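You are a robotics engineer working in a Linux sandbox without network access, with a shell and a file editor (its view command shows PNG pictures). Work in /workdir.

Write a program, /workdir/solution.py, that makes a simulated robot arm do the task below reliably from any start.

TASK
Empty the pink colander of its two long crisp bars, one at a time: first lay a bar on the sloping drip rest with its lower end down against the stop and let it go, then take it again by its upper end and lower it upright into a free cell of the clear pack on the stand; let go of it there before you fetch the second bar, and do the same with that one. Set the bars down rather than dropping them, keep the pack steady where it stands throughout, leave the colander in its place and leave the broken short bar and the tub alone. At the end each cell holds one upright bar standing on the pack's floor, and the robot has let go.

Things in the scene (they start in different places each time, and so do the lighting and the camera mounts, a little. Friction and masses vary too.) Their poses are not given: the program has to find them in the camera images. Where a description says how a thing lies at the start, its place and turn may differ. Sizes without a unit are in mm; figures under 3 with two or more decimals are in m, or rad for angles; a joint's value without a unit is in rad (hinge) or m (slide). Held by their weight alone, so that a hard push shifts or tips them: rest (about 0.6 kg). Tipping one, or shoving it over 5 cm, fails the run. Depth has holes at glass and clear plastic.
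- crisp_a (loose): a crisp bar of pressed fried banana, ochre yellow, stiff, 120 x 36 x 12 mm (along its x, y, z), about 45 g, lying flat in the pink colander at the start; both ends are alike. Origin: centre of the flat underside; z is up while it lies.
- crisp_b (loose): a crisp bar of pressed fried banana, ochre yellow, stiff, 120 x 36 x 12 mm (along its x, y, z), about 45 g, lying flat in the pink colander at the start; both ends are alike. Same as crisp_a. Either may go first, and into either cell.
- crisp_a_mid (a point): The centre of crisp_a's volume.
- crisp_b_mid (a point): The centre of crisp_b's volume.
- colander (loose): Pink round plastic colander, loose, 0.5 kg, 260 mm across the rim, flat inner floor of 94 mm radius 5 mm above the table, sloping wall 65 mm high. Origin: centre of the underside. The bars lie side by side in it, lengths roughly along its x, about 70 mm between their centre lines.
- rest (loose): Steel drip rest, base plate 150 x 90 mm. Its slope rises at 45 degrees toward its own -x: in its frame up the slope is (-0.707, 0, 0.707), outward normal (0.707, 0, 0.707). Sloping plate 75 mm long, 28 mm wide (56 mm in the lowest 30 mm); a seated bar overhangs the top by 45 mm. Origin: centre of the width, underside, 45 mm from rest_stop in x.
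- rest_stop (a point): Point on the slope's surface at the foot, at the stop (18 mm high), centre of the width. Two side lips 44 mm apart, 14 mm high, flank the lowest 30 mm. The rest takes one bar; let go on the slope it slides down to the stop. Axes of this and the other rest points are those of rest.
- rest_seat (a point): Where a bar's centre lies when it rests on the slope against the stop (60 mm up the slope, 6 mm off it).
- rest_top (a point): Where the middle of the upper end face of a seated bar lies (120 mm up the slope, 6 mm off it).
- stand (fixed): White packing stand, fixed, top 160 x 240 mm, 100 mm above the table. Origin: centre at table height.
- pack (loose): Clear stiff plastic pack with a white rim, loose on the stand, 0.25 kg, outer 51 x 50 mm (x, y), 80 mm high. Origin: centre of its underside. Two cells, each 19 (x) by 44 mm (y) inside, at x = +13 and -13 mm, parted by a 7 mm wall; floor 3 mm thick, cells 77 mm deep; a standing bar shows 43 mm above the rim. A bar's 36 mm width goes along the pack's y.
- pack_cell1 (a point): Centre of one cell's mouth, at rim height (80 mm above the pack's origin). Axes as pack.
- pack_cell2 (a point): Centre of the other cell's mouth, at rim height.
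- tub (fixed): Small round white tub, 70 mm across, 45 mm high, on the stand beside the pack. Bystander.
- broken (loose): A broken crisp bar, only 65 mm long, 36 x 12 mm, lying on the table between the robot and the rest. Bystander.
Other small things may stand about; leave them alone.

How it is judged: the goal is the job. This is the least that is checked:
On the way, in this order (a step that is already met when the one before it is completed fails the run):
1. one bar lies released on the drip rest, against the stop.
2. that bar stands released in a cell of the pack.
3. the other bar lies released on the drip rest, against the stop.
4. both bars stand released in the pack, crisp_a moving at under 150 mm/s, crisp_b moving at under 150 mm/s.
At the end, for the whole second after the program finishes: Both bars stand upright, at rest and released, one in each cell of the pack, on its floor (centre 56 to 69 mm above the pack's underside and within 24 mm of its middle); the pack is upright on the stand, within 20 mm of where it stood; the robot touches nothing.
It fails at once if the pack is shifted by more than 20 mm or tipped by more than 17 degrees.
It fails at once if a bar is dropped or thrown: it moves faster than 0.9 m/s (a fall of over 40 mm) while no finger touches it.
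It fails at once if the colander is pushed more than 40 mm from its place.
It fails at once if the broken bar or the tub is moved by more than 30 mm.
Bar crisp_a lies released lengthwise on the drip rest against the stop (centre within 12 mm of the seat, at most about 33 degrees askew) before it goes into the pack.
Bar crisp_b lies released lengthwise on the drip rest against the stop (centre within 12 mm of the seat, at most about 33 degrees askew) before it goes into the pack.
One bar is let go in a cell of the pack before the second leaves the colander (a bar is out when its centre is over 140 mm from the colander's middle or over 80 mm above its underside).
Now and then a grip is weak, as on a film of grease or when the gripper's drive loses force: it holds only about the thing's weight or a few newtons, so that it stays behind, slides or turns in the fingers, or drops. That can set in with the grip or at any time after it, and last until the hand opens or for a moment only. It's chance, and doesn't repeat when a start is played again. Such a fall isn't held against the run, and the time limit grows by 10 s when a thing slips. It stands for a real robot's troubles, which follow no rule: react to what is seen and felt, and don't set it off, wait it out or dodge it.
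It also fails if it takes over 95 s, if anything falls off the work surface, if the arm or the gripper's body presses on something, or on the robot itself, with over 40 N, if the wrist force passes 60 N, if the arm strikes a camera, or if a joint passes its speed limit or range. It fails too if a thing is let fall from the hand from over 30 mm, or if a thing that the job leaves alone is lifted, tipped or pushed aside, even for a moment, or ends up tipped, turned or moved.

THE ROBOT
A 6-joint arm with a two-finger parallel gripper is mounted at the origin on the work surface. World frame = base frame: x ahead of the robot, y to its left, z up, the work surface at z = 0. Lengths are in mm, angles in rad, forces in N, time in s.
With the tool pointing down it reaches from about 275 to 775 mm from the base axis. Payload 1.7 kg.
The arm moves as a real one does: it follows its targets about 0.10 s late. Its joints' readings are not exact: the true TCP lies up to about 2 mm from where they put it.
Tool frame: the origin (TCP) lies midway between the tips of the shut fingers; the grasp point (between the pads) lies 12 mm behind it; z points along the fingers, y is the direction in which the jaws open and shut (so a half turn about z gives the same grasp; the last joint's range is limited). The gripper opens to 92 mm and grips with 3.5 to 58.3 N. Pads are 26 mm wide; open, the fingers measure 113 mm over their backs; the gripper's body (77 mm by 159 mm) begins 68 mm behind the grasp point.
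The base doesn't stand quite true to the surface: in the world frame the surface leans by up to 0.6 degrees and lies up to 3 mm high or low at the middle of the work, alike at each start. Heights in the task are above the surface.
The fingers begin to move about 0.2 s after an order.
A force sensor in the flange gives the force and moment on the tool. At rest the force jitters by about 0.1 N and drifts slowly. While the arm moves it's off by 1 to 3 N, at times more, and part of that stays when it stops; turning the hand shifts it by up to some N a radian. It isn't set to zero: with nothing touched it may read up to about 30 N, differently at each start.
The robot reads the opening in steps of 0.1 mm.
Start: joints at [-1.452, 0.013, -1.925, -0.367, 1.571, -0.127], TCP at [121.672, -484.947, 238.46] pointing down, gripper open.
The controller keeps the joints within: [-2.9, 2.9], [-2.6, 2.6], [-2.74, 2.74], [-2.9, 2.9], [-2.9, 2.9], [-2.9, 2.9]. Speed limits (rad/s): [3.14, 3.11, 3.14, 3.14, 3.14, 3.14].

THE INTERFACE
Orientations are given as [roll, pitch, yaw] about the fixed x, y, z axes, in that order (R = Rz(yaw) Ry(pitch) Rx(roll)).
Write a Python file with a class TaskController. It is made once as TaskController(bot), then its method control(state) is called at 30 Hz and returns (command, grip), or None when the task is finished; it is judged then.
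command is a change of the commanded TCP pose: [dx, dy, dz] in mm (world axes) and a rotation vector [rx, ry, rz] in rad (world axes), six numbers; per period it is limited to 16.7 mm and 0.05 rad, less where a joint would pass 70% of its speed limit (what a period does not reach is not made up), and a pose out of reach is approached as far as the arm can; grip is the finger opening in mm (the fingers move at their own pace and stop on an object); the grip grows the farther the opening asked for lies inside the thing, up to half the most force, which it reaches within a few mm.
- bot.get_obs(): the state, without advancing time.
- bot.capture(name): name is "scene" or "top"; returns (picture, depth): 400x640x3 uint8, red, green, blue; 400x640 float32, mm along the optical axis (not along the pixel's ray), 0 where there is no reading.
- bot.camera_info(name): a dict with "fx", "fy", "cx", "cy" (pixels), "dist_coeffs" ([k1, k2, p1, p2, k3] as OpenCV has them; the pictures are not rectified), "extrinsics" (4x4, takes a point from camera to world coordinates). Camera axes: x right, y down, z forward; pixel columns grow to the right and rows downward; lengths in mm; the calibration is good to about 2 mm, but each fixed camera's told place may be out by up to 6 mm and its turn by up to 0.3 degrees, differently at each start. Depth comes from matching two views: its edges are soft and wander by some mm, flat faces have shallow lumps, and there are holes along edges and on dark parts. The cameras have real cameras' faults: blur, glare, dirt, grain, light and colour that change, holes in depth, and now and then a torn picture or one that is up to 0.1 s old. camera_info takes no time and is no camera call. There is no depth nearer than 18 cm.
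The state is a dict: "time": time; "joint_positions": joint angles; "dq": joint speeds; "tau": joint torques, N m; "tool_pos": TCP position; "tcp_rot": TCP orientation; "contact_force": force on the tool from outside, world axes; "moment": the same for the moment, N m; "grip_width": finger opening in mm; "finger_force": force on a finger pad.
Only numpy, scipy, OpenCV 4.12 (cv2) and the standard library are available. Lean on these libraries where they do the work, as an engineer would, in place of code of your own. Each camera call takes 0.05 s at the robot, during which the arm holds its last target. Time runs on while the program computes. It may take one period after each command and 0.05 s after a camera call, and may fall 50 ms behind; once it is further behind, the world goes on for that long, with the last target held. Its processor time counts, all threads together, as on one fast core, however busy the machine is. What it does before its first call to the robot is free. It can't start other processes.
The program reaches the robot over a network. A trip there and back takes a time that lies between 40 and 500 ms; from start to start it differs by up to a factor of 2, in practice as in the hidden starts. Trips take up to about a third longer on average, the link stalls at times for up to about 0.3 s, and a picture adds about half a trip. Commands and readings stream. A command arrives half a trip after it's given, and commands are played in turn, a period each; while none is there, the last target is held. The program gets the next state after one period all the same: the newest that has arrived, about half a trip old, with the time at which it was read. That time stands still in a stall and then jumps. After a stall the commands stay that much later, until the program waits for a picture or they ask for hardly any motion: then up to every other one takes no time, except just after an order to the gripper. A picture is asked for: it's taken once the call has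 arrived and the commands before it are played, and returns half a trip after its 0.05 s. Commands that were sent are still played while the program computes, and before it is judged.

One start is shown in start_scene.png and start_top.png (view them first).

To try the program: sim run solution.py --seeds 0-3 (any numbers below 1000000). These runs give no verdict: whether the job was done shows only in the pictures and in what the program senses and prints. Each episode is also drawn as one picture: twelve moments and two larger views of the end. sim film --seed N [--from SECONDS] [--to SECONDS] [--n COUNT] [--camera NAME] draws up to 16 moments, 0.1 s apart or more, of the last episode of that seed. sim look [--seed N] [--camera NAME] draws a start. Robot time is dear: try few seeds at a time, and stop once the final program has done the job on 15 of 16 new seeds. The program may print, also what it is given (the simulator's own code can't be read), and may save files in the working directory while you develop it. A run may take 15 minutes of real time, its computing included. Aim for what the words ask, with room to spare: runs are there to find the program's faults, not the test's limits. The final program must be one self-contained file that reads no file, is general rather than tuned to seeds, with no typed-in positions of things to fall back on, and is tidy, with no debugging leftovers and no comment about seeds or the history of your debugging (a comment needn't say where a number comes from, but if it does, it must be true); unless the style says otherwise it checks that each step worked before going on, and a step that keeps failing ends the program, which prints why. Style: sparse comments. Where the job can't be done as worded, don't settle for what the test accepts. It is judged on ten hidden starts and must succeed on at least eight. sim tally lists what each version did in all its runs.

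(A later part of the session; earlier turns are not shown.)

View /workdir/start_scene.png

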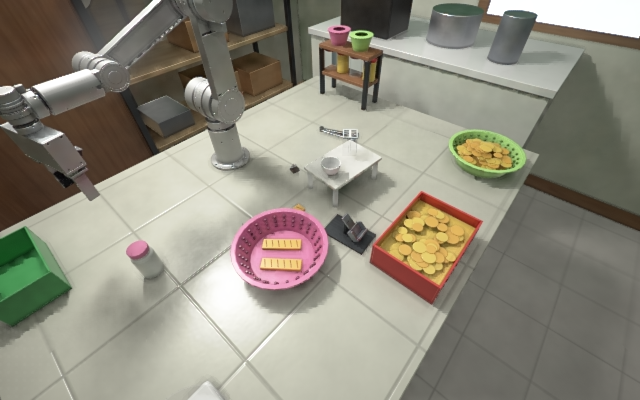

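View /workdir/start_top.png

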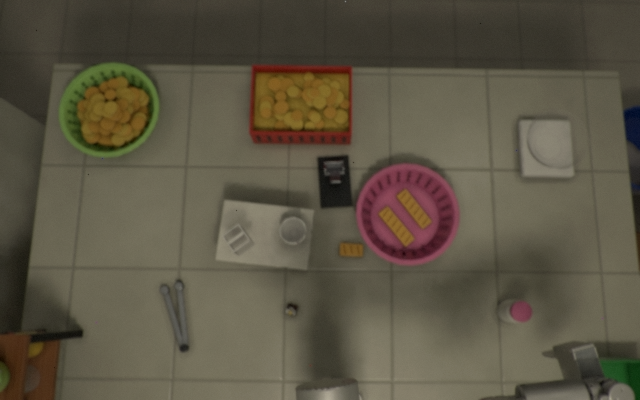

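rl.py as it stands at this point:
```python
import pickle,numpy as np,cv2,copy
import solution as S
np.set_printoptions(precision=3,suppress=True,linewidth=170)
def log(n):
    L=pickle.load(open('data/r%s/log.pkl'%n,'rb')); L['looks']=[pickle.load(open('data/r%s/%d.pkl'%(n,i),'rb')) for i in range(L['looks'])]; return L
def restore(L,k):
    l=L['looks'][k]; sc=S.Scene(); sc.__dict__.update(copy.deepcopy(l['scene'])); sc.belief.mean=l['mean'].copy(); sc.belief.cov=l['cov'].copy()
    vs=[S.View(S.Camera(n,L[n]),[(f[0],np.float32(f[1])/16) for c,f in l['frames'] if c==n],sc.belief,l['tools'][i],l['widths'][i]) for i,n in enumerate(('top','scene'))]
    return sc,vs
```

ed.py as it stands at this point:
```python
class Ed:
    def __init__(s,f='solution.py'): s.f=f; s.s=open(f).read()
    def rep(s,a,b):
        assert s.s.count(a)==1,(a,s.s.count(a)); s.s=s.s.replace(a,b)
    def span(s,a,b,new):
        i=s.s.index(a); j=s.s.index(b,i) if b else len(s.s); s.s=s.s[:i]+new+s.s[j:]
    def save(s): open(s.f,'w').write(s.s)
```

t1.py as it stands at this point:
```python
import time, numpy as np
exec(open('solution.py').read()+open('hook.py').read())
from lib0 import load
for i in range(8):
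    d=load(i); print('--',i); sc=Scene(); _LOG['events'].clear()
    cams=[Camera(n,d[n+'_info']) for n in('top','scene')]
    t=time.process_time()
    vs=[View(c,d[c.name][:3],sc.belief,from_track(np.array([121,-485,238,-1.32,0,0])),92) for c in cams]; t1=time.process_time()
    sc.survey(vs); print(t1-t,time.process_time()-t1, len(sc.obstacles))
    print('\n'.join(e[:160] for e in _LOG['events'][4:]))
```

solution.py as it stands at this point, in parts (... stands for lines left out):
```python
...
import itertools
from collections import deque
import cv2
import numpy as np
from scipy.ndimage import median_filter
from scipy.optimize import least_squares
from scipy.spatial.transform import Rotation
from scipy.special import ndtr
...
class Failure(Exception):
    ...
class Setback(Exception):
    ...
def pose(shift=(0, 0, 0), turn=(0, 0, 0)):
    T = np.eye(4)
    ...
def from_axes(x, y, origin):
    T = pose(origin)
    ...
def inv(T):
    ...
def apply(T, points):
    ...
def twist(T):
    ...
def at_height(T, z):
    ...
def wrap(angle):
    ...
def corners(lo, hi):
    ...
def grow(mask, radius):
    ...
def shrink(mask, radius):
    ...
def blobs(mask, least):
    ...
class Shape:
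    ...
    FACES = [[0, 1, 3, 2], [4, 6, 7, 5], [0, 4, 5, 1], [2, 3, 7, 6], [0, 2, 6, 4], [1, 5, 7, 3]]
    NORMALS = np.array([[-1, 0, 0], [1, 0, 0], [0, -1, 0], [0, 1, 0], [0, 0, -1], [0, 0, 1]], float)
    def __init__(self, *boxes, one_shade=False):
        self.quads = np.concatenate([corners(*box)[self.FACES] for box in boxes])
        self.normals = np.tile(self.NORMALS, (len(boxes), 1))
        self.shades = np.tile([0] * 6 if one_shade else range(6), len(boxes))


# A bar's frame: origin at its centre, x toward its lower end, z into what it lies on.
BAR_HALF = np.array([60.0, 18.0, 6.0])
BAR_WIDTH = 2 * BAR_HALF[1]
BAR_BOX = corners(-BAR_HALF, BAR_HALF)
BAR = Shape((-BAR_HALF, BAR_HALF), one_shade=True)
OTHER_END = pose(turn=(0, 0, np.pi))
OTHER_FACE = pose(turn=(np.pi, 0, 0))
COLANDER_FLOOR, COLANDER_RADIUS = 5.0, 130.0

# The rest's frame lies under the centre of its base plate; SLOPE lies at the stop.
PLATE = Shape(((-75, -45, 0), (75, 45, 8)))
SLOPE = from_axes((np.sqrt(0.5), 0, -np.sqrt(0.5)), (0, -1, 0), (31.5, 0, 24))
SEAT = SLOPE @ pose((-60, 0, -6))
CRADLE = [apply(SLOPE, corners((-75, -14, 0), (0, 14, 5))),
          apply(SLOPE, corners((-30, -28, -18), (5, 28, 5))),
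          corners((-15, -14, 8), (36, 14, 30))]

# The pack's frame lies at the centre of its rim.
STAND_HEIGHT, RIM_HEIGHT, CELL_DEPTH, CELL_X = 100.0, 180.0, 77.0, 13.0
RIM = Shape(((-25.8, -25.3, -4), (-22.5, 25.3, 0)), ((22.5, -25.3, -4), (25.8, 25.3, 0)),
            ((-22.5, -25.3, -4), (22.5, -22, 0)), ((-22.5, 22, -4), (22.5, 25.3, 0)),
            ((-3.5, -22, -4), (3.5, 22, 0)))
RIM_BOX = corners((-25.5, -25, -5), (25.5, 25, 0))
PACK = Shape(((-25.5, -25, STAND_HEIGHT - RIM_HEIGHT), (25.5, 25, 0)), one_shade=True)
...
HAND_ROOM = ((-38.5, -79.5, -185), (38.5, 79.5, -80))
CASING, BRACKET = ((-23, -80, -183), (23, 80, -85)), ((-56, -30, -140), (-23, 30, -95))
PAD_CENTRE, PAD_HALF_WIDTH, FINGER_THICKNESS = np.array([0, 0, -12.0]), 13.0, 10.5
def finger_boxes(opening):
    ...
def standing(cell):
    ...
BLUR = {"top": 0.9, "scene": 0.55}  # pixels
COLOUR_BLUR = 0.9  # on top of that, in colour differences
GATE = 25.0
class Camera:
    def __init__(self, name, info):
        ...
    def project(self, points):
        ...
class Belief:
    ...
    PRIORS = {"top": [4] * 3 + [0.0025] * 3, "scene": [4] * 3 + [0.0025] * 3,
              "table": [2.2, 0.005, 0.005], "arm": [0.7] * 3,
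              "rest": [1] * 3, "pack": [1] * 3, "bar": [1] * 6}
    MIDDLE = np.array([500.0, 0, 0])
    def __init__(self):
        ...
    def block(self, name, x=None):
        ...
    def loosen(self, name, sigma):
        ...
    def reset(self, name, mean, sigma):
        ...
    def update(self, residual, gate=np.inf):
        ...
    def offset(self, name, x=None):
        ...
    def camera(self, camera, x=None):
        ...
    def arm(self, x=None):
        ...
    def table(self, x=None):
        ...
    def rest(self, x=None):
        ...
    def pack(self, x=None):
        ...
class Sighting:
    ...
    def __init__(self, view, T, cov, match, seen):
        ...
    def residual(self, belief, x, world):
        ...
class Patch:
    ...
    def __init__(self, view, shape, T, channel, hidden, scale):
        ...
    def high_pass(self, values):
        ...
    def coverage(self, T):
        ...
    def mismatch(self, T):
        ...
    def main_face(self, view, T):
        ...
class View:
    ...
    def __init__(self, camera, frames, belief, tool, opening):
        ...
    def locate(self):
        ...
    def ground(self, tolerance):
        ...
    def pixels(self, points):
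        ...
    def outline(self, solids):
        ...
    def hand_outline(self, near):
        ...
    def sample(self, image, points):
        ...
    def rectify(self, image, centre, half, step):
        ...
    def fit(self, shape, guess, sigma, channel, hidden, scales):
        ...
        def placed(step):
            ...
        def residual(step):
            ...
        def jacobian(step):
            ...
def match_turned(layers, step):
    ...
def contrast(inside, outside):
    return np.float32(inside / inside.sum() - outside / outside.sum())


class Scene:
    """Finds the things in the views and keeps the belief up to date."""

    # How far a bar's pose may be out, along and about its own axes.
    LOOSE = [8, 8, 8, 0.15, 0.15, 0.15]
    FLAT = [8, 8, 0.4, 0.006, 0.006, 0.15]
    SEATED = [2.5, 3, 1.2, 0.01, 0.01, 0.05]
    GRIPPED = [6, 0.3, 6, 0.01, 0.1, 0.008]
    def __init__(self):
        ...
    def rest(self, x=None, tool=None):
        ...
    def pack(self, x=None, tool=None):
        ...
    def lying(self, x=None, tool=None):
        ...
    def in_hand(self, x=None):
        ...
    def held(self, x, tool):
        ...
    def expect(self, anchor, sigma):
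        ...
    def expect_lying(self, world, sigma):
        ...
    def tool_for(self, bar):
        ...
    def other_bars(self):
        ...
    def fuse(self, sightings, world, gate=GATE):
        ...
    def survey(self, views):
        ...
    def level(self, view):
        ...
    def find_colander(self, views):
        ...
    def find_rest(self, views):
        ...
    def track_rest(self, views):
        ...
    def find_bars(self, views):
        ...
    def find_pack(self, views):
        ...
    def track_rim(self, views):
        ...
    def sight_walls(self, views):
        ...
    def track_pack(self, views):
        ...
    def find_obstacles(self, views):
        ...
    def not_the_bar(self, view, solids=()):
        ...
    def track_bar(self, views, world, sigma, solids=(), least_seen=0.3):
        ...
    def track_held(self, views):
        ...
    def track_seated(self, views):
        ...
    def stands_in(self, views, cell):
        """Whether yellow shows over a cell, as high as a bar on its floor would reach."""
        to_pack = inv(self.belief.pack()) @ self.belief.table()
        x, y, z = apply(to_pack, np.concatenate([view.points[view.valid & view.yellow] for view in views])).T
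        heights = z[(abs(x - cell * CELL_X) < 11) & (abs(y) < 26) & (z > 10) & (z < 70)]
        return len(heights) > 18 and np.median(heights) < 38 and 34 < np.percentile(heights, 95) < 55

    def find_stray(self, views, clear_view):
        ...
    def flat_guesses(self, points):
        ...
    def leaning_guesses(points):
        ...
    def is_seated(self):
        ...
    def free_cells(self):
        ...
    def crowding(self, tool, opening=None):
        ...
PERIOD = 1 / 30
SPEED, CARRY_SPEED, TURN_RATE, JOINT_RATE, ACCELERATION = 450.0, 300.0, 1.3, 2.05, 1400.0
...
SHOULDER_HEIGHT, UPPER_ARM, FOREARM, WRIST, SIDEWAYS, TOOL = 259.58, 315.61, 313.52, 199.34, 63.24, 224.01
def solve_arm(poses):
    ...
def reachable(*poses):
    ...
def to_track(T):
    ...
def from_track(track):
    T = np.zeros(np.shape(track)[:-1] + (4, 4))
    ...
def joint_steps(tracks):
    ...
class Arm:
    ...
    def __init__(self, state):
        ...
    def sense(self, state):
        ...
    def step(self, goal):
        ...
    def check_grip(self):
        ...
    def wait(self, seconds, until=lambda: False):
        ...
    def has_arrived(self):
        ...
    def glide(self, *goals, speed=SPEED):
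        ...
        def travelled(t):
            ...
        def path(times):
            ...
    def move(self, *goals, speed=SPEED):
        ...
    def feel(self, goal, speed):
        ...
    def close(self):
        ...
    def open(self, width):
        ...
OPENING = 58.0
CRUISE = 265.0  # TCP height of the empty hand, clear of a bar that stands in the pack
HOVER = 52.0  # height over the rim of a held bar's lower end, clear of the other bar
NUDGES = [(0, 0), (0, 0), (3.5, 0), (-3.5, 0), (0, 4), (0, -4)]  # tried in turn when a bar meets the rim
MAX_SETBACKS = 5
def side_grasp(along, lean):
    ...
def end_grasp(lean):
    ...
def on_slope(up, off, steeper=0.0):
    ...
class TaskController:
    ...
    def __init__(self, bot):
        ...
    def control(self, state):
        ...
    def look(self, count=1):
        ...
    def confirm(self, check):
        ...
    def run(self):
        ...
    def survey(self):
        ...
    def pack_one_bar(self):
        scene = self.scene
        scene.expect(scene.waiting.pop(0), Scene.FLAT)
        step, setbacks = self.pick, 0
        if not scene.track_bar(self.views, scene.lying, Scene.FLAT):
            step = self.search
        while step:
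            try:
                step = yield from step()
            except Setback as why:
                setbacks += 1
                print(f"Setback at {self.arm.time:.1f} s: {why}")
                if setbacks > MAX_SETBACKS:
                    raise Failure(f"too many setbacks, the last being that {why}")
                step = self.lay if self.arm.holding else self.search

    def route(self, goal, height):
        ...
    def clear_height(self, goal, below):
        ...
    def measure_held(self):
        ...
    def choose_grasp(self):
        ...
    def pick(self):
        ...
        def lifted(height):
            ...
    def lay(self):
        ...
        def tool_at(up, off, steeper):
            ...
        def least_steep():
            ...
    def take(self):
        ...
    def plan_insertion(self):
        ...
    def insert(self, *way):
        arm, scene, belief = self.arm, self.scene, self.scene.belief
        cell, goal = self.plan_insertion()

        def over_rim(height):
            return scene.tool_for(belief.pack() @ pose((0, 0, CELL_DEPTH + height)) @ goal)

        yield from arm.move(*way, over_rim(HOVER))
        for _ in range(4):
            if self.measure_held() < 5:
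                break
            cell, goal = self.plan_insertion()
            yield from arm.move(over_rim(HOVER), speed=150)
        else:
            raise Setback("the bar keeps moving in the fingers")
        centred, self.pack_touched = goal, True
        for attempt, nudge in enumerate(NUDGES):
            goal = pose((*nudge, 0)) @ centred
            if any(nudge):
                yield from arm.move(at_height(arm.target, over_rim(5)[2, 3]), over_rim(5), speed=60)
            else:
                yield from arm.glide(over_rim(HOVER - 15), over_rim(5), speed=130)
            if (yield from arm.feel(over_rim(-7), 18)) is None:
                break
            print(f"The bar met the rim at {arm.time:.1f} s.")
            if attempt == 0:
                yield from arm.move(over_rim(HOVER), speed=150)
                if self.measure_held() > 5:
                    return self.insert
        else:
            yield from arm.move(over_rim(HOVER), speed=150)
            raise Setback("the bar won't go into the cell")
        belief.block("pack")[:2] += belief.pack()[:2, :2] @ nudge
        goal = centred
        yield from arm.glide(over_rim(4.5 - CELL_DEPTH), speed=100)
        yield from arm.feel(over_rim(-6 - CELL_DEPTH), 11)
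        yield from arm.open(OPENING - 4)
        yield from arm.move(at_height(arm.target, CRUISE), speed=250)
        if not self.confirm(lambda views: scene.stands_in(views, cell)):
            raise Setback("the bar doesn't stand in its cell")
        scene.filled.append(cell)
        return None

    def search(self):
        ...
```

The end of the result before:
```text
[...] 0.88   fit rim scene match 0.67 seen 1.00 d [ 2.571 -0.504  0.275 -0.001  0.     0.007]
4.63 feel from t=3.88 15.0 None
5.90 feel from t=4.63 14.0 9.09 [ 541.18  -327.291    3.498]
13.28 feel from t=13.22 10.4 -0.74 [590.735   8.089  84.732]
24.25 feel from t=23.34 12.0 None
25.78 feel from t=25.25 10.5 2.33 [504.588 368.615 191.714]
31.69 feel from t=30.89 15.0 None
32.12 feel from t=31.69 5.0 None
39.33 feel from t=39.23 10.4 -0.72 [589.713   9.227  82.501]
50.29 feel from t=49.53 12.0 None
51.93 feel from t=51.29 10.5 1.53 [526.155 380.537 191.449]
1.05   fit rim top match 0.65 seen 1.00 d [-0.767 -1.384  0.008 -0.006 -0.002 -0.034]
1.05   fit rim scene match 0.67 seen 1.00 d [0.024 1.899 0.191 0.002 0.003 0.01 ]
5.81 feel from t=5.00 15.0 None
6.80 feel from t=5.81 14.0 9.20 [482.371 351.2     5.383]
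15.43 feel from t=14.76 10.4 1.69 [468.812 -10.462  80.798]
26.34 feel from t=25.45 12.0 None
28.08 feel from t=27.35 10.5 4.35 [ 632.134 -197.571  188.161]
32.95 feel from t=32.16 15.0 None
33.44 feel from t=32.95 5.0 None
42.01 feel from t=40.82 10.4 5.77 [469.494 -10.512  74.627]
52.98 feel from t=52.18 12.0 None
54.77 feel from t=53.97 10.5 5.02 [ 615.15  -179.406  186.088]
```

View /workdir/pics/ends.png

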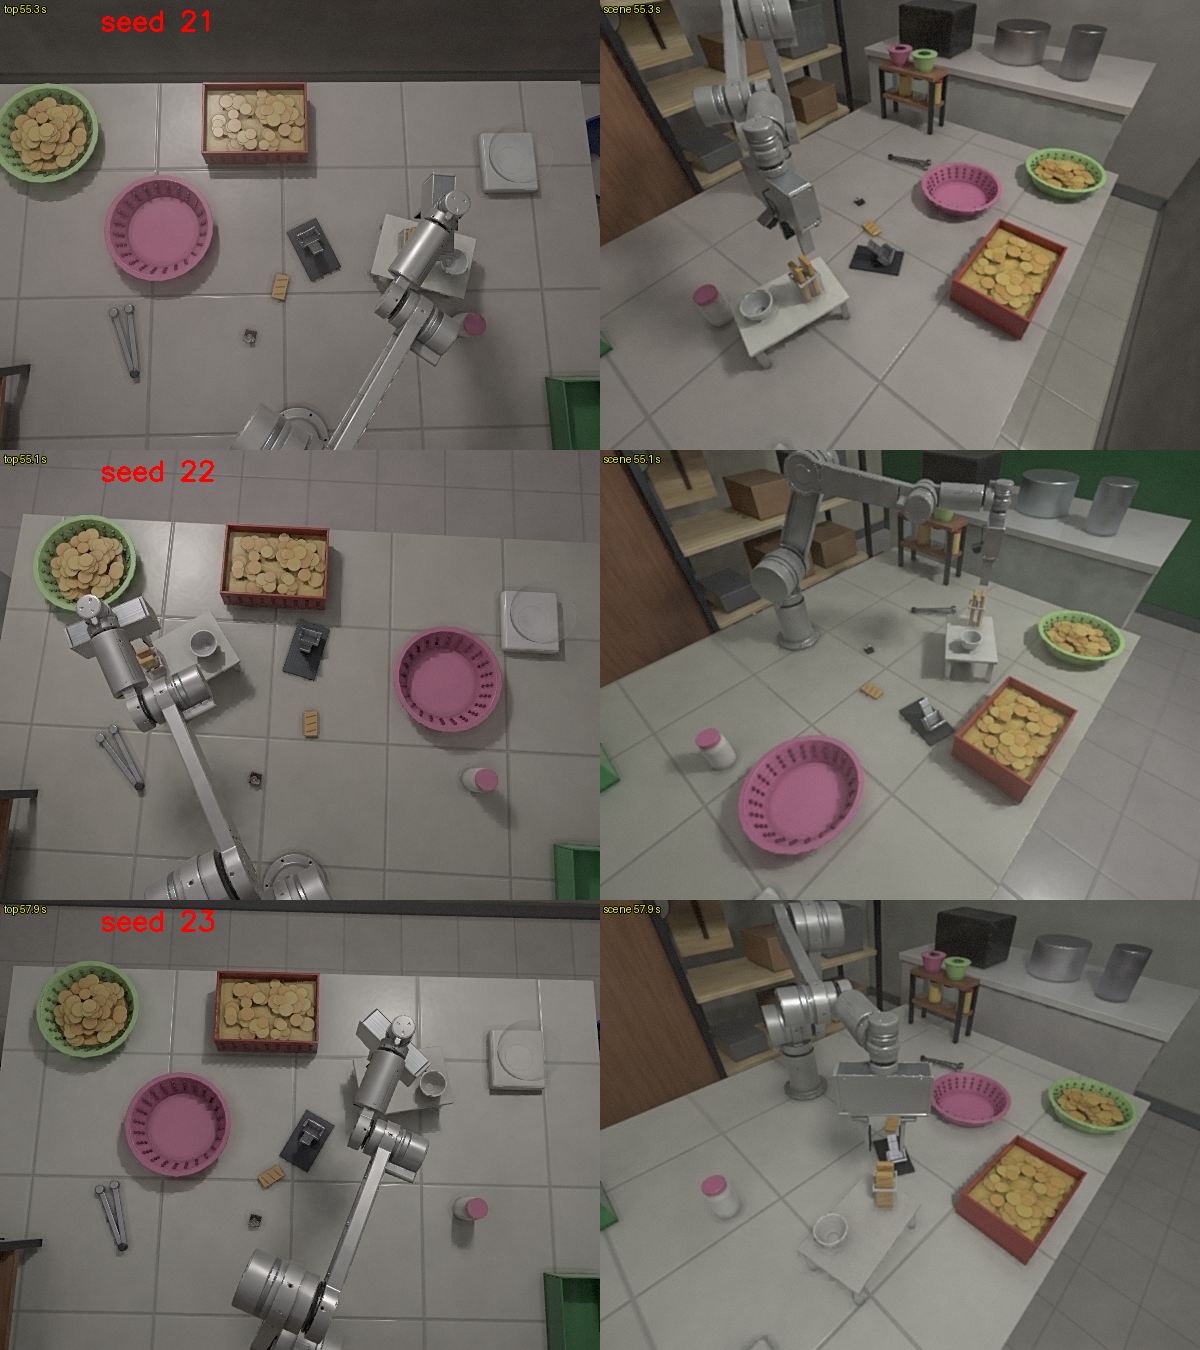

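```bash
cd /workdir && python3 show.py 20 s 43.3 44.6 | cut -c1-130 | awk 'NR%2'; echo; python3 show.py 20 s 47.3 48.9 | awk 'NR%2'; echo 22; python3 show.py 22 e | awk '$1>9 && $1<20'; python3 show.py 22 s 12.3 14.0
```

```text
43.30 [608.764 -90.154  80.196] [-1.115 -0.321 -3.56 ] [0. 0. 0.] w 35.7 g 26 ff 29.1 dq 0.035
43.37 [608.417 -90.422  79.451] [-0.869 -0.059 -3.407] [ 0.159 -0.402 -0.688] w 35.7 g 26 ff 29.1 dq 0.037
43.43 [608.151 -90.585  78.761] [-0.703  0.098 -3.309] [ 0.916 -0.699 -0.574] w 35.7 g 26 ff 29.1 dq 0.029
43.48 [608.034 -90.678  78.317] [-0.686  0.184 -3.456] [ 0.744 -0.628 -0.652] w 35.7 g 26 ff 29.1 dq 0.029
43.57 [607.926 -90.779  77.669] [-0.679  0.279 -3.399] [ 0.837 -0.493 -0.479] w 35.7 g 26 ff 29.1 dq 0.028
43.63 [607.914 -90.838  77.203] [-0.767  0.331 -3.524] [ 1.552 -0.186  0.409] w 35.7 g 26 ff 29.1 dq 0.036
43.70 [608.124 -90.899  76.873] [-1.051  0.388 -3.63 ] [ 2.27  -0.062  0.81 ] w 35.7 g 26 ff 29.1 dq 0.033
43.75 [608.255 -90.896  76.638] [-1.217  0.383 -3.601] [ 2.91  -0.417  1.505] w 35.7 g 26 ff 29.2 dq 0.033
43.83 [608.459 -90.923  76.232] [-0.764  0.451  0.676] [ 3.71  -0.221  3.072] w 35.7 g 58 ff 29.2 dq 0.027
43.88 [608.341 -90.903  75.927] [-0.646  0.431  0.981] [3.329 0.374 2.85 ] w 35.7 g 58 ff 29.2 dq 0.020
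43.97 [607.858 -90.815  75.656] [-0.163  0.343  1.252] [ 2.471 -0.308  0.548] w 35.7 g 58 ff 29.1 dq 0.088
44.03 [607.089 -90.637  76.198] [0.606 0.165 0.71 ] [ 2.604 -0.656  0.079] w 35.7 g 58 ff 29.1 dq 0.062
44.10 [607.075 -90.62   76.516] [0.62  0.149 0.392] [ 1.403 -0.167 -0.362] w 35.7 g 58 ff 29.1 dq 0.017
44.16 [607.099 -90.622  76.528] [0.596 0.15  0.38 ] [ 1.649 -0.448 -0.443] w 41.5 g 58 ff 0.0 dq 0.008
44.23 [607.149 -90.637  76.605] [0.591 0.168 0.348] [ 1.632 -0.823 -0.535] w 53.2 g 58 ff 0.0 dq 0.008
44.30 [607.293 -90.656  76.802] [1.4   0.255 1.111] [ 1.725 -0.567 -0.415] w 57.0 g 58 ff 0.0 dq 0.009
44.37 [607.438 -90.69   76.98 ] [3.936 0.48  3.632] [ 1.359 -0.774 -0.206] w 57.7 g 58 ff 0.0 dq 0.009
44.43 [607.547 -90.715  77.285] [7.656 0.779 7.183] [ 1.527 -0.488 -0.706] w 57.9 g 58 ff 0.0 dq 0.061
44.49 [607.995 -90.73   78.152] [10.5    1.028  9.633] [ 0.061 -0.564 -0.6  ] w 58.0 g 58 ff 0.0 dq 0.217
44.57 [610.418 -91.092  81.112] [9.7   1.506 8.308] [ 1.203 -0.7   -0.537] w 58.0 g 58 ff 0.0 dq 0.478

47.32 [602.938 -91.521 121.096] [ -3.982   0.403 -27.106] [0. 0. 0.] w 58.0 g 58 ff 0.0 dq 0.362
47.39 [601.623 -91.582 111.234] [ -3.263   0.428 -21.879] [-0.407  0.035 -0.465] w 58.0 g 58 ff 0.0 dq 0.433
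47.46 [600.288 -91.602 101.986] [ -2.162   0.434 -14.45 ] [-0.234 -0.356 -0.918] w 58.0 g 58 ff 0.0 dq 0.406
47.52 [599.143 -91.619  94.216] [-1.038  0.449 -6.846] [-1.134  0.344 -1.071] w 58.0 g 58 ff 0.0 dq 0.298
47.58 [598.434 -91.606  89.623] [-0.33   0.437 -2.252] [-0.228 -0.651 -0.242] w 58.0 g 58 ff 0.0 dq 0.167
47.66 [598.057 -91.539  87.436] [ 0.048  0.37  -0.065] [-0.672 -0.477  0.486] w 58.0 g 26 ff 0.0 dq 0.023
47.73 [598.089 -91.493  87.683] [ 0.015  0.324 -0.313] [-0.021  0.112  0.745] w 58.0 g 26 ff 0.0 dq 0.008
47.79 [598.089 -91.488  87.73 ] [ 0.015  0.319 -0.36 ] [0.116 0.316 0.832] w 58.0 g 26 ff 0.0 dq 0.004
47.86 [598.09  -91.486  87.733] [ 0.014  0.316 -0.362] [0.027 0.395 0.753] w 58.0 g 26 ff 0.0 dq 0.002
47.92 [598.091 -91.486  87.733] [ 0.014  0.316 -0.363] [-0.168  0.271  0.546] w 58.0 g 26 ff 0.0 dq 0.002
47.99 [598.088 -91.482  87.728] [ 0.016  0.312 -0.358] [0.226 0.182 0.839] w 48.9 g 26 ff 0.0 dq 0.002
48.06 [598.093 -91.476  87.738] [ 0.011  0.306 -0.368] [-0.387 -0.074  0.651] w 35.9 g 26 ff 29.2 dq 0.004
48.12 [598.092 -91.472  87.736] [ 0.012  0.302 -0.365] [-0.409 -0.313  0.415] w 35.9 g 26 ff 29.1 dq 0.003
48.19 [598.091 -91.473  87.732] [ 0.013  0.303 -0.343] [-0.367 -0.141  0.508] w 35.9 g 26 ff 29.1 dq 0.002
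48.26 [598.094 -91.473  87.738] [0.008 0.299 0.075] [-0.257 -0.177  0.561] w 35.9 g 26 ff 29.1 dq 0.001
48.33 [598.094 -91.471  87.739] [0.004 0.284 1.381] [-0.273  0.155  0.513] w 35.9 g 26 ff 29.1 dq 0.002
48.38 [598.094 -91.472  87.741] [-0.002  0.265  3.597] [-0.027 -0.149  0.511] w 35.9 g 26 ff 29.1 dq 0.001
48.46 [598.204 -91.513  88.149] [-0.113  0.28   5.911] [ 0.049  0.112 -0.309] w 35.9 g 26 ff 29.1 dq 0.031
48.52 [598.601 -91.673  90.183] [-0.207  0.432  7.522] [-0.796 -0.202 -0.156] w 35.9 g 26 ff 29.1 dq 0.099
48.59 [598.651 -91.691  92.479] [ 0.827  0.484 11.14 ] [ 0.512 -0.119 -1.099] w 35.9 g 26 ff 29.1 dq 0.151
48.66 [598.532 -91.646  95.408] [ 2.894  0.521 16.638] [-0.217 -0.437 -1.03 ] w 35.9 g 26 ff 29.1 dq 0.188
48.72 [598.664 -91.699  98.637] [ 5.229  0.685 23.339] [-0.392 -0.44  -1.855] w 35.9 g 26 ff 29.1 dq 0.247
48.79 [599.63  -92.083 104.815] [ 6.553  1.173 26.321] [-0.494 -0.137 -2.325] w 35.9 g 26 ff 29.1 dq 0.375
48.85 [601.159 -92.754 111.996] [ 6.578  1.914 25.357] [-0.338  0.477 -1.221] w 35.9 g 26 ff 29.1 dq 0.466
22
10.50 look 1
10.50   fit bar top match 0.94 seen 0.48 d [ 4.186  1.356 -0.525 -0.004 -0.001  0.002]
10.50   fit bar scene match 0.72 seen 0.55 d [-1.801 -1.691  0.425 -0.019 -0.012  0.008]
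10.50   chi 2.8 True bar [ 3.426  0.024 -1.434 -0.     0.004  0.002] arm [-0.074 -0.159  0.496] pack [518.599 375.447  -2.666]
10.50 glide [600.26, 7.16, 115.74, -0.24, 0.01, 0.59] 1
12.44 look 2
12.44   fit bar top match 0.93 seen 0.29 d [ 1.453  1.193  0.433  0.004  0.017 -0.002]
12.44   fit bar scene match 0.87 seen 0.38 d [-0.531 -0.751  2.722 -0.005 -0.028 -0.   ]
12.44   chi 1.8 True bar [ 3.694  0.028 -0.989 -0.    -0.006 -0.001] arm [-0.174 -0.167  0.602] pack [519.508 375.439  -2.666]
12.44 glide [591.02, 9.85, 84.01, -0.25, 0.0, 0.58] 2
13.28 feel from t=13.22 10.4 -0.74 [590.735   8.089  84.732]
13.68 glide [603.53, 6.66, 97.87, -0.25, 0.0, 0.58] 1
14.12 == take
14.12 glide [588.33, 10.32, 125.6, -0.25, 0.0, -0.79] 2
16.40 look 3
16.40   fit bar top match 0.94 seen 0.29 d [ 0.244 -0.461 -3.831 -0.002 -0.045 -0.035]
16.40   fit bar scene match 0.95 seen 0.54 d [ 1.8   -0.813 -3.829 -0.317  0.085  0.05 ]
16.40   chi 6.4 True bar [ 1.678 -0.753 -0.575 -0.001 -0.001 -0.015] arm [-0.38  -0.163  0.596] pack [518.569 375.629  -2.666]
16.40 glide [584.76, 11.74, 88.08, -0.23, 0.01, -0.78] 1
17.73 glide [594.94, 8.57, 141.11, -0.23, 0.01, -0.78] 2
19.23 look 4
19.23   fit bar top match 0.96 seen 0.76 d [ 2.045  0.809 -3.094  0.005 -0.018 -0.003]
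19.23   fit bar scene match 0.84 seen 0.71 d [-1.04  -0.815 -0.49  -0.014  0.013 -0.002]
19.23   chi 3.8 True bar [-0.831  0.075 -2.466 -0.    -0.006 -0.001] arm [-0.22  -0.393  0.894] pack [517.968 375.995  -2.665]
19.23 == insert
19.23 glide [504.07, 368.13, 318.82, 0.48, 0.0, -0.01] 2
12.54 [600.412   7.009 116.177] [-0.164  0.158 -0.914] [0. 0. 0.] w 35.7 g 26 ff 29.0 dq 0.002
12.58 [600.391   6.98  116.186] [-0.16   0.208 -1.903] [0.135 0.069 0.134] w 35.7 g 26 ff 29.0 dq 0.003
12.62 [600.376   6.953 116.184] [-0.173  0.269 -3.549] [ 0.307 -0.142  0.07 ] w 35.7 g 26 ff 29.0 dq 0.002
12.65 [600.372   6.938 116.187] [-0.209  0.333 -5.843] [0.273 0.01  0.364] w 35.7 g 26 ff 29.0 dq 0.003
12.68 [600.291   6.928 116.12 ] [-0.176  0.401 -8.554] [ 0.265 -0.12   0.259] w 35.7 g 26 ff 29.0 dq 0.017
12.70 [600.175   6.945 116.019] [ -0.113   0.448 -11.439] [ 0.519 -0.258  0.023] w 35.7 g 26 ff 29.0 dq 0.029
12.74 [599.705   7.007 115.361] [  0.228   0.465 -13.71 ] [-0.036  0.462  0.277] w 35.7 g 26 ff 29.0 dq 0.085
12.78 [599.838   6.99  113.935] [ -0.232   0.606 -15.037] [-0.186  0.407  0.41 ] w 35.7 g 26 ff 29.0 dq 0.220
12.82 [600.192   6.945 112.113] [ -1.187   0.834 -15.723] [0.297 0.826 0.934] w 35.7 g 26 ff 29.0 dq 0.293
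12.85 [600.369   6.922 109.667] [ -2.259   1.104 -15.522] [-0.458  0.429  0.477] w 35.7 g 26 ff 29.0 dq 0.323
12.88 [600.218   6.938 106.779] [ -3.26    1.392 -14.651] [0.453 0.386 0.646] w 35.7 g 26 ff 29.0 dq 0.327
12.92 [599.764   7.001 103.662] [ -4.123   1.668 -13.402] [0.021 0.509 0.62 ] w 35.7 g 26 ff 29.0 dq 0.317
12.94 [599.28    7.056 101.259] [ -4.977   1.956 -12.806] [0.529 0.098 0.133] w 35.7 g 26 ff 29.0 dq 0.318
12.98 [598.273   7.177  97.406] [ -5.169   2.143 -10.573] [0.899 0.339 0.699] w 35.7 g 26 ff 29.0 dq 0.328
13.01 [597.549   7.266  95.287] [-5.397  2.297 -9.738] [-0.059  0.205 -0.593] w 35.7 g 26 ff 29.0 dq 0.330
13.05 [596.132   7.435  92.278] [-4.629  2.295 -7.607] [-0.046  0.72  -0.518] w 35.7 g 26 ff 29.0 dq 0.324
13.08 [594.973   7.58   90.316] [-3.826  2.241 -6.125] [0.443 0.559 0.08 ] w 35.7 g 26 ff 29.0 dq 0.329
13.12 [593.83    7.717  88.611] [-2.806  2.135 -4.585] [ 0.021  0.67  -0.379] w 35.7 g 26 ff 29.0 dq 0.330
13.14 [592.962   7.826  87.464] [-1.947  2.029 -3.451] [-0.204  0.409 -0.698] w 35.7 g 26 ff 29.0 dq 0.317
13.18 [591.529   8.001  85.793] [-0.514  1.854 -1.78 ] [-0.074  0.743  0.26 ] w 35.7 g 26 ff 29.0 dq 0.265
13.22 [590.817   8.083  84.962] [ 0.149  1.785 -1.245] [ 1.543 -0.641  4.342] w 35.7 g 26 ff 29.0 dq 0.181
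13.24 [590.735   8.089  84.732] [0.467 1.714 0.407] [ 1.684 -0.785  3.23 ] w 35.7 g 26 ff 29.0 dq 0.118
13.28 [590.712   8.101  84.757] [0.49  1.702 0.382] [1.221 0.351 2.266] w 35.7 g 58 ff 29.0 dq 0.050
13.32 [590.732   8.09   84.894] [0.47  1.714 0.245] [1.099 0.481 1.472] w 35.7 g 58 ff 29.0 dq 0.006
13.35 [590.779   8.086  84.909] [0.423 1.718 0.23 ] [0.719 0.657 1.384] w 35.7 g 58 ff 29.0 dq 0.006
13.38 [590.791   8.088  84.92 ] [0.411 1.715 0.219] [0.959 0.659 1.323] w 35.7 g 58 ff 29.0 dq 0.003
13.42 [590.787   8.086  84.91 ] [0.416 1.717 0.229] [0.891 0.792 1.098] w 35.7 g 58 ff 29.0 dq 0.003
13.45 [590.796   8.087  84.919] [0.406 1.716 0.22 ] [0.505 0.518 0.917] w 35.7 g 58 ff 29.0 dq 0.006
13.47 [590.847   8.08   84.967] [0.355 1.724 0.172] [0.866 0.607 0.67 ] w 35.7 g 58 ff 29.0 dq 0.006
13.52 [590.955   8.079  85.066] [0.247 1.724 0.073] [0.603 0.662 0.603] w 35.7 g 58 ff 29.0 dq 0.009
13.55 [591.071   8.1    85.17 ] [ 0.131  1.704 -0.031] [-0.073  0.726  0.644] w 35.7 g 58 ff 29.0 dq 0.006
13.58 [591.134   8.098  85.278] [ 0.069  1.705 -0.139] [0.025 0.312 0.781] w 38.7 g 58 ff 0.0 dq 0.013
13.62 [591.156   8.216  85.39 ] [ 0.046  1.587 -0.251] [0.161 0.564 0.869] w 44.7 g 58 ff 0.0 dq 0.012
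13.65 [591.19    8.387  85.495] [ 0.012  1.416 -0.356] [0.065 0.202 1.153] w 51.1 g 58 ff 0.0 dq 0.010
13.68 [591.234   8.577  85.589] [ 0.011  1.215 -0.405] [0.212 0.494 1.014] w 54.6 g 58 ff 0.0 dq 0.010
13.72 [591.273   8.756  85.663] [ 0.247  0.967 -0.197] [-0.122  1.063  0.8  ] w 56.4 g 58 ff 0.0 dq 0.009
13.74 [591.29    8.871  85.706] [0.884 0.685 0.436] [-0.143  0.85   0.616] w 57.0 g 58 ff 0.0 dq 0.008
13.78 [591.31    9.045  85.772] [1.96  0.231 1.502] [0.144 1.162 0.511] w 57.6 g 58 ff 0.0 dq 0.006
13.82 [591.311   9.16   85.806] [ 3.472 -0.27   3.029] [-0.393  1.087  0.606] w 57.7 g 58 ff 0.0 dq 0.008
13.85 [591.313   9.247  85.913] [ 5.284 -0.82   4.796] [-0.377  1.352  0.129] w 57.9 g 58 ff 0.0 dq 0.024
13.88 [591.372   9.291  86.278] [ 7.138 -1.352  6.406] [-0.085  1.514  0.096] w 57.9 g 58 ff 0.0 dq 0.066
13.92 [591.671   9.268  87.206] [ 8.607 -1.78   7.303] [ 0.337  0.668 -0.03 ] w 58.0 g 58 ff 0.0 dq 0.136
13.95 [592.39    9.181  88.609] [ 9.326 -2.059  7.384] [-0.443  0.94   0.598] w 58.0 g 58 ff 0.0 dq 0.240
13.97 [593.271   9.08   89.906] [ 9.453 -2.216  7.129] [-0.601  0.669  0.234] w 58.0 g 58 ff 0.0 dq 0.325
```

```bash
cd /workdir && cat > t9.py <<'EOF'
from rl import *
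import sys
out=[]
for n in (20,21,22,23,0,4,5):
    L=log(n); ev=L['events']
    ks=[]
    for i,e in enumerate(ev):
        if '== take' in e:
            k=next((int(x.split()[-1]) for x in ev[i:] if ' look ' in x),None)
            if k: ks.append(k)
    for k in ks:
        sc,vs=restore(L,k); b=sc.belief; r0=b.block('rest').copy()
        b.loosen('rest',[4,4,.03]); ms=[]
        for v in vs:
            hid=v.outline([S.apply(b.rest(),p) for p in S.CRADLE])|v.valid&(v.height>25)|v.yellow|v.hand_outline(b.rest()[:3,3])
            s=v.fit(S.PLATE,b.rest(),[8,8,1,.01,.01,.1],'grey',S.grow(hid,2),(8,2))
            if s and s.match>.5: sc.fuse([s],sc.rest); ms.append('%.2f/%.2f'%(s.match,s.seen))
        sc.expect_lying(b.rest()@S.SEAT,[8,8,8,.01,.01,.05])
        ok=sc.track_bar(vs,sc.lying,sc.LOOSE,[S.apply(b.rest(),S.CRADLE[1])])
        d=b.block('rest')-r0; T=S.inv(b.rest()@S.SEAT)@sc.lying()
        print(n,k,ok,ms,'rest moved',d[:2]@b.rest()[:2,:2],'bar',T[:3,3])
        if ok and len(ms)==2: out.append(T[:3,3])
print(np.median(out,0),np.std(out,0))
EOF
python3 t9.py
```

```text
20 3 True ['0.87/0.13', '0.88/0.54'] rest moved [-1.704 -0.036] bar [ 3.453 -1.13  -2.029]
20 10 True ['0.88/0.56'] rest moved [-2.737  0.258] bar [ 3.276 -0.304 -1.328]
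21 3 True ['0.88/0.17', '0.89/0.60'] rest moved [-3.368  0.821] bar [-0.447 -0.325 -6.623]
21 9 True ['0.89/0.18', '0.89/0.60'] rest moved [-3.35   0.731] bar [ 1.193  1.249 -6.092]
22 3 True ['0.64/0.53'] rest moved [0.626 0.11 ] bar [ 1.488 -0.136 -3.563]
22 10 True ['0.61/0.54'] rest moved [-0.194 -0.004] bar [ 2.212  0.069 -2.226]
23 3 True ['0.90/0.15', '0.83/0.34'] rest moved [-3.285 -0.503] bar [ 4.631 -0.607 -4.606]
23 9 True ['0.92/0.12', '0.92/0.32'] rest moved [-6.245 -0.401] bar [ 5.473 -0.476 -5.474]
0 3 True ['0.64/0.55'] rest moved [-3.787  0.874] bar [ 2.678 -0.037 -3.278]
0 9 True ['0.62/0.53'] rest moved [-6.299  1.289] bar [ 2.205  0.834 -3.655]
4 3 True ['0.88/0.14', '0.89/0.57'] rest moved [-2.505  0.92 ] bar [ 2.056 -0.403 -2.136]
4 9 True ['0.87/0.12', '0.89/0.57'] rest moved [-3.953  1.364] bar [ 3.033 -0.197 -2.52 ]
5 3 True ['0.88/0.14', '0.64/0.56'] rest moved [-0.859  0.494] bar [ 4.015 -0.136 -2.805]
5 5 True ['0.88/0.13', '0.63/0.56'] rest moved [-0.773  0.589] bar [ 3.805  1.832 -4.452]
5 11 True ['0.63/0.56'] rest moved [-5.508  1.501] bar [ 2.533  0.526 -3.368]
[ 3.453 -0.325 -4.452] [1.722 0.889 1.664]
```

```bash
cd /workdir && cat > t10.py <<'EOF'
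from rl import *
for n in (20,21,22,23,0,4,5,11):
    L=log(n); ev=L['events']
    for k,l in enumerate(L['looks']):
        p=l['tools'][0][:3,3]
        if k and p[2]>255 and l['widths'][0]>45:
            sc,vs=restore(L,k); tp=S.inv(sc.belief.pack())@sc.belief.table(); s='%d k%d filled %s'%(n,k,sc.filled)
            for cell in (1,-1):
                s+=' | cell %+d %s'%(cell,'Y' if sc.stands_in(vs,cell) else 'n')
                for v in vs:
                    x,y,z=S.apply(tp,v.points[v.valid&v.yellow]).T
                    h=z[(abs(x-cell*13)<11)&(abs(y)<26)&(z>10)&(z<70)]
                    s+=' %s %d'%(v.camera.name[0],len(h))+(' (%.0f %.0f)'%tuple(np.percentile(h,(50,95))) if len(h) else '')
            print(s)
EOF
python3 t10.py
```

```text
20 k7 filled [] | cell +1 n t 0 s 1 (32 32) | cell -1 Y t 10 (24 52) s 57 (28 40)
20 k13 filled [-1] | cell +1 n t 61 (35 68) s 12 (39 40) | cell -1 Y t 83 (36 41) s 79 (30 43)
20 k14 filled [-1] | cell +1 n t 53 (32 57) s 9 (38 40) | cell -1 Y t 78 (34 39) s 65 (31 43)
20 k15 filled [-1] | cell +1 n t 74 (37 59) s 11 (39 41) | cell -1 Y t 86 (35 44) s 61 (30 43)
20 k16 filled [-1] | cell +1 Y t 80 (31 41) s 12 (37 40) | cell -1 Y t 71 (35 42) s 76 (29 42)
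21 k6 filled [] | cell +1 Y t 0 s 113 (35 45) | cell -1 n t 0 s 0
21 k12 filled [1] | cell +1 Y t 0 s 103 (33 44) | cell -1 Y t 0 s 104 (36 44)
22 k6 filled [] | cell +1 n t 114 (39 58) s 22 (19 33) | cell -1 n t 0 s 0
22 k7 filled [] | cell +1 Y t 106 (38 53) s 18 (17 36) | cell -1 n t 0 s 0
22 k13 filled [1] | cell +1 Y t 116 (32 44) s 23 (20 35) | cell -1 Y t 126 (34 51) s 18 (19 36)
23 k6 filled [] | cell +1 Y t 0 s 190 (30 43) | cell -1 n t 0 s 7 (15 27)
23 k12 filled [1] | cell +1 Y t 0 s 209 (31 43) | cell -1 Y t 0 s 93 (36 43)
0 k6 filled [] | cell +1 Y t 0 s 137 (32 42) | cell -1 n t 0 s 1 (12 12)
0 k13 filled [1] | cell +1 Y t 0 s 67 (37 43) | cell -1 Y t 0 s 120 (27 42)
4 k6 filled [] | cell +1 Y t 0 s 83 (34 48) | cell -1 n t 0 s 0
4 k12 filled [1] | cell +1 Y t 54 (34 54) s 75 (31 41) | cell -1 Y t 0 s 89 (30 46)
5 k8 filled [] | cell +1 Y t 7 (17 38) s 56 (23 37) | cell -1 n t 0 s 2 (20 23)
5 k14 filled [1] | cell +1 Y t 97 (34 56) s 55 (26 39) | cell -1 Y t 12 (28 43) s 45 (29 38)
11 k6 filled [] | cell +1 n t 0 s 0 | cell -1 n t 0 s 0
11 k13 filled [] | cell +1 Y t 56 (38 47) s 74 (31 41) | cell -1 n t 0 s 0
```

```bash
cd /workdir && cat > e3.py <<'EOF'
from ed import Ed
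e=Ed()
e.rep('(0, -1, 0), (31.5, 0, 24))','(0, -1, 0), (35.8, 0, 24.3))')
e.rep('corners((-15, -14, 8), (36, 14, 30))','corners((-15, -14, 8), (38, 14, 30))')
e.rep('return len(heights) > 18 and np.median(heights) < 38 and 34 < np.percentile(heights, 95) < 55','return len(heights) > 18 and 28 < np.percentile(heights, 80) < 53')
e.rep('''"the bar doesn't stand in its cell"''','''"the bar isn't seen standing in its cell"''')
e.rep('SEATED = [2.5, 3, 1.2, 0.01, 0.01, 0.05]','SEATED = [2.5, 3, 1.8, 0.01, 0.01, 0.05]')
e.rep('''        scene.expect(scene.waiting.pop(0), Scene.FLAT)
''','''        if scene.filled:
            scene.belief.loosen("rest", [2, 2, 0.02])
            scene.track_rest(self.views)
        scene.expect(scene.waiting.pop(0), Scene.FLAT)
''')
e.save()
EOF
python3 e3.py; sed -i 's/(50,95)/(50,80)/' t10.py; python3 t10.py; python3 t1.py 2>&1 | tail -12
```

```text
20 k7 filled [] | cell +1 n t 0 s 1 (32 32) | cell -1 Y t 10 (24 43) s 57 (28 37)
20 k13 filled [-1] | cell +1 Y t 61 (35 49) s 12 (39 40) | cell -1 Y t 83 (36 39) s 79 (30 41)
20 k14 filled [-1] | cell +1 Y t 53 (32 43) s 9 (38 39) | cell -1 Y t 78 (34 37) s 65 (31 41)
20 k15 filled [-1] | cell +1 Y t 74 (37 49) s 11 (39 40) | cell -1 Y t 86 (35 40) s 61 (30 41)
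20 k16 filled [-1] | cell +1 Y t 80 (31 38) s 12 (37 39) | cell -1 Y t 71 (35 40) s 76 (29 39)
21 k6 filled [] | cell +1 Y t 0 s 113 (35 43) | cell -1 n t 0 s 0
21 k12 filled [1] | cell +1 Y t 0 s 103 (33 42) | cell -1 Y t 0 s 104 (36 43)
22 k6 filled [] | cell +1 Y t 114 (39 45) s 22 (19 27) | cell -1 n t 0 s 0
22 k7 filled [] | cell +1 Y t 106 (38 43) s 18 (17 22) | cell -1 n t 0 s 0
22 k13 filled [1] | cell +1 Y t 116 (32 38) s 23 (20 27) | cell -1 Y t 126 (34 40) s 18 (19 27)
23 k6 filled [] | cell +1 Y t 0 s 190 (30 39) | cell -1 n t 0 s 7 (15 22)
23 k12 filled [1] | cell +1 Y t 0 s 209 (31 40) | cell -1 Y t 0 s 93 (36 41)
0 k6 filled [] | cell +1 Y t 0 s 137 (32 40) | cell -1 n t 0 s 1 (12 12)
0 k13 filled [1] | cell +1 Y t 0 s 67 (37 42) | cell -1 Y t 0 s 120 (27 38)
4 k6 filled [] | cell +1 Y t 0 s 83 (34 41) | cell -1 n t 0 s 0
4 k12 filled [1] | cell +1 Y t 54 (34 42) s 75 (31 39) | cell -1 Y t 0 s 89 (30 41)
5 k8 filled [] | cell +1 Y t 7 (17 34) s 56 (23 32) | cell -1 n t 0 s 2 (20 22)
5 k14 filled [1] | cell +1 Y t 97 (34 41) s 55 (26 35) | cell -1 Y t 12 (28 41) s 45 (29 35)
11 k6 filled [] | cell +1 n t 0 s 0 | cell -1 n t 0 s 0
11 k13 filled [] | cell +1 Y t 56 (38 44) s 74 (31 39) | cell -1 n t 0 s 0
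0.00   fit bar scene match 0.90 seen 1.00 d [ 7.097 -7.254  5.467 -0.027 -0.025 -0.015] sd [0.663 0.552 0.775 0.159 0.02  0.015]
0.00   chi 5.3 True bar [ 1.543 -2.711 -0.171  0.    -0.001 -0.   ] arm [ 0.  0. -0.] pack [ 0. -0.  0.]
0.00   fit bar top match 0.96 seen 1.00 d [ 1.378 -2.278  0.7   -0.002  0.012  0.005] sd [0.632 0.736 2.154 0.165 0.049 0.011]
0.00   fit bar scene match 0.90 seen 0.99 d [ 5.706 -5.867  5.462 -0.013 -0.028 -0.014] sd [0.681 0.51  0.851 0.167 0.022 0.015]
0.00   chi 4.3 True bar [ 1.906 -2.625 -0.099  0.    -0.001  0.002] arm [ 0.  0. -0.] pack [-0. -0.  0.]
0.00   fit rim top match 0.53 seen 1.00 d [ 0.997 -0.371  0.204  0.001  0.004 -0.061] sd [0.46  0.66  1.183 0.04  0.037 0.017]
0.00   chi 0.0 True bar [ 2.065 -2.464 -0.099  0.    -0.001  0.002] arm [ 0.  0. -0.] pack [473.039 443.61   -1.63 ]
0.00   fit rim scene match 0.85 seen 1.00 d [ 1.735 -1.809  0.24  -0.001  0.005  0.011] sd [0.93  1.013 0.541 0.022 0.025 0.034]
0.00   chi 0.8 True bar [ 2.095 -2.015 -0.12   0.    -0.001  0.001] arm [ 0.  0. -0.] pack [472.419 443.657  -1.628]
0.00   fit walls top match 0.58 seen 0.24 d [-0.261  0.612  0.004 -0.     0.     0.034] sd [1.657 1.503 4.926 0.022 0.024 0.04 ]
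0.00   fit walls scene match 0.81 seen 0.39 d [ 1.468 -1.23  -0.004 -0.    -0.    -0.005] sd [2.772 1.506 2.14  0.022 0.045 0.097]
0.00   chi 1.5 True bar [ 2.106 -1.914 -0.125  0.    -0.001  0.001] arm [ 0.  0. -0.] pack [472.323 443.7    -1.622]
```

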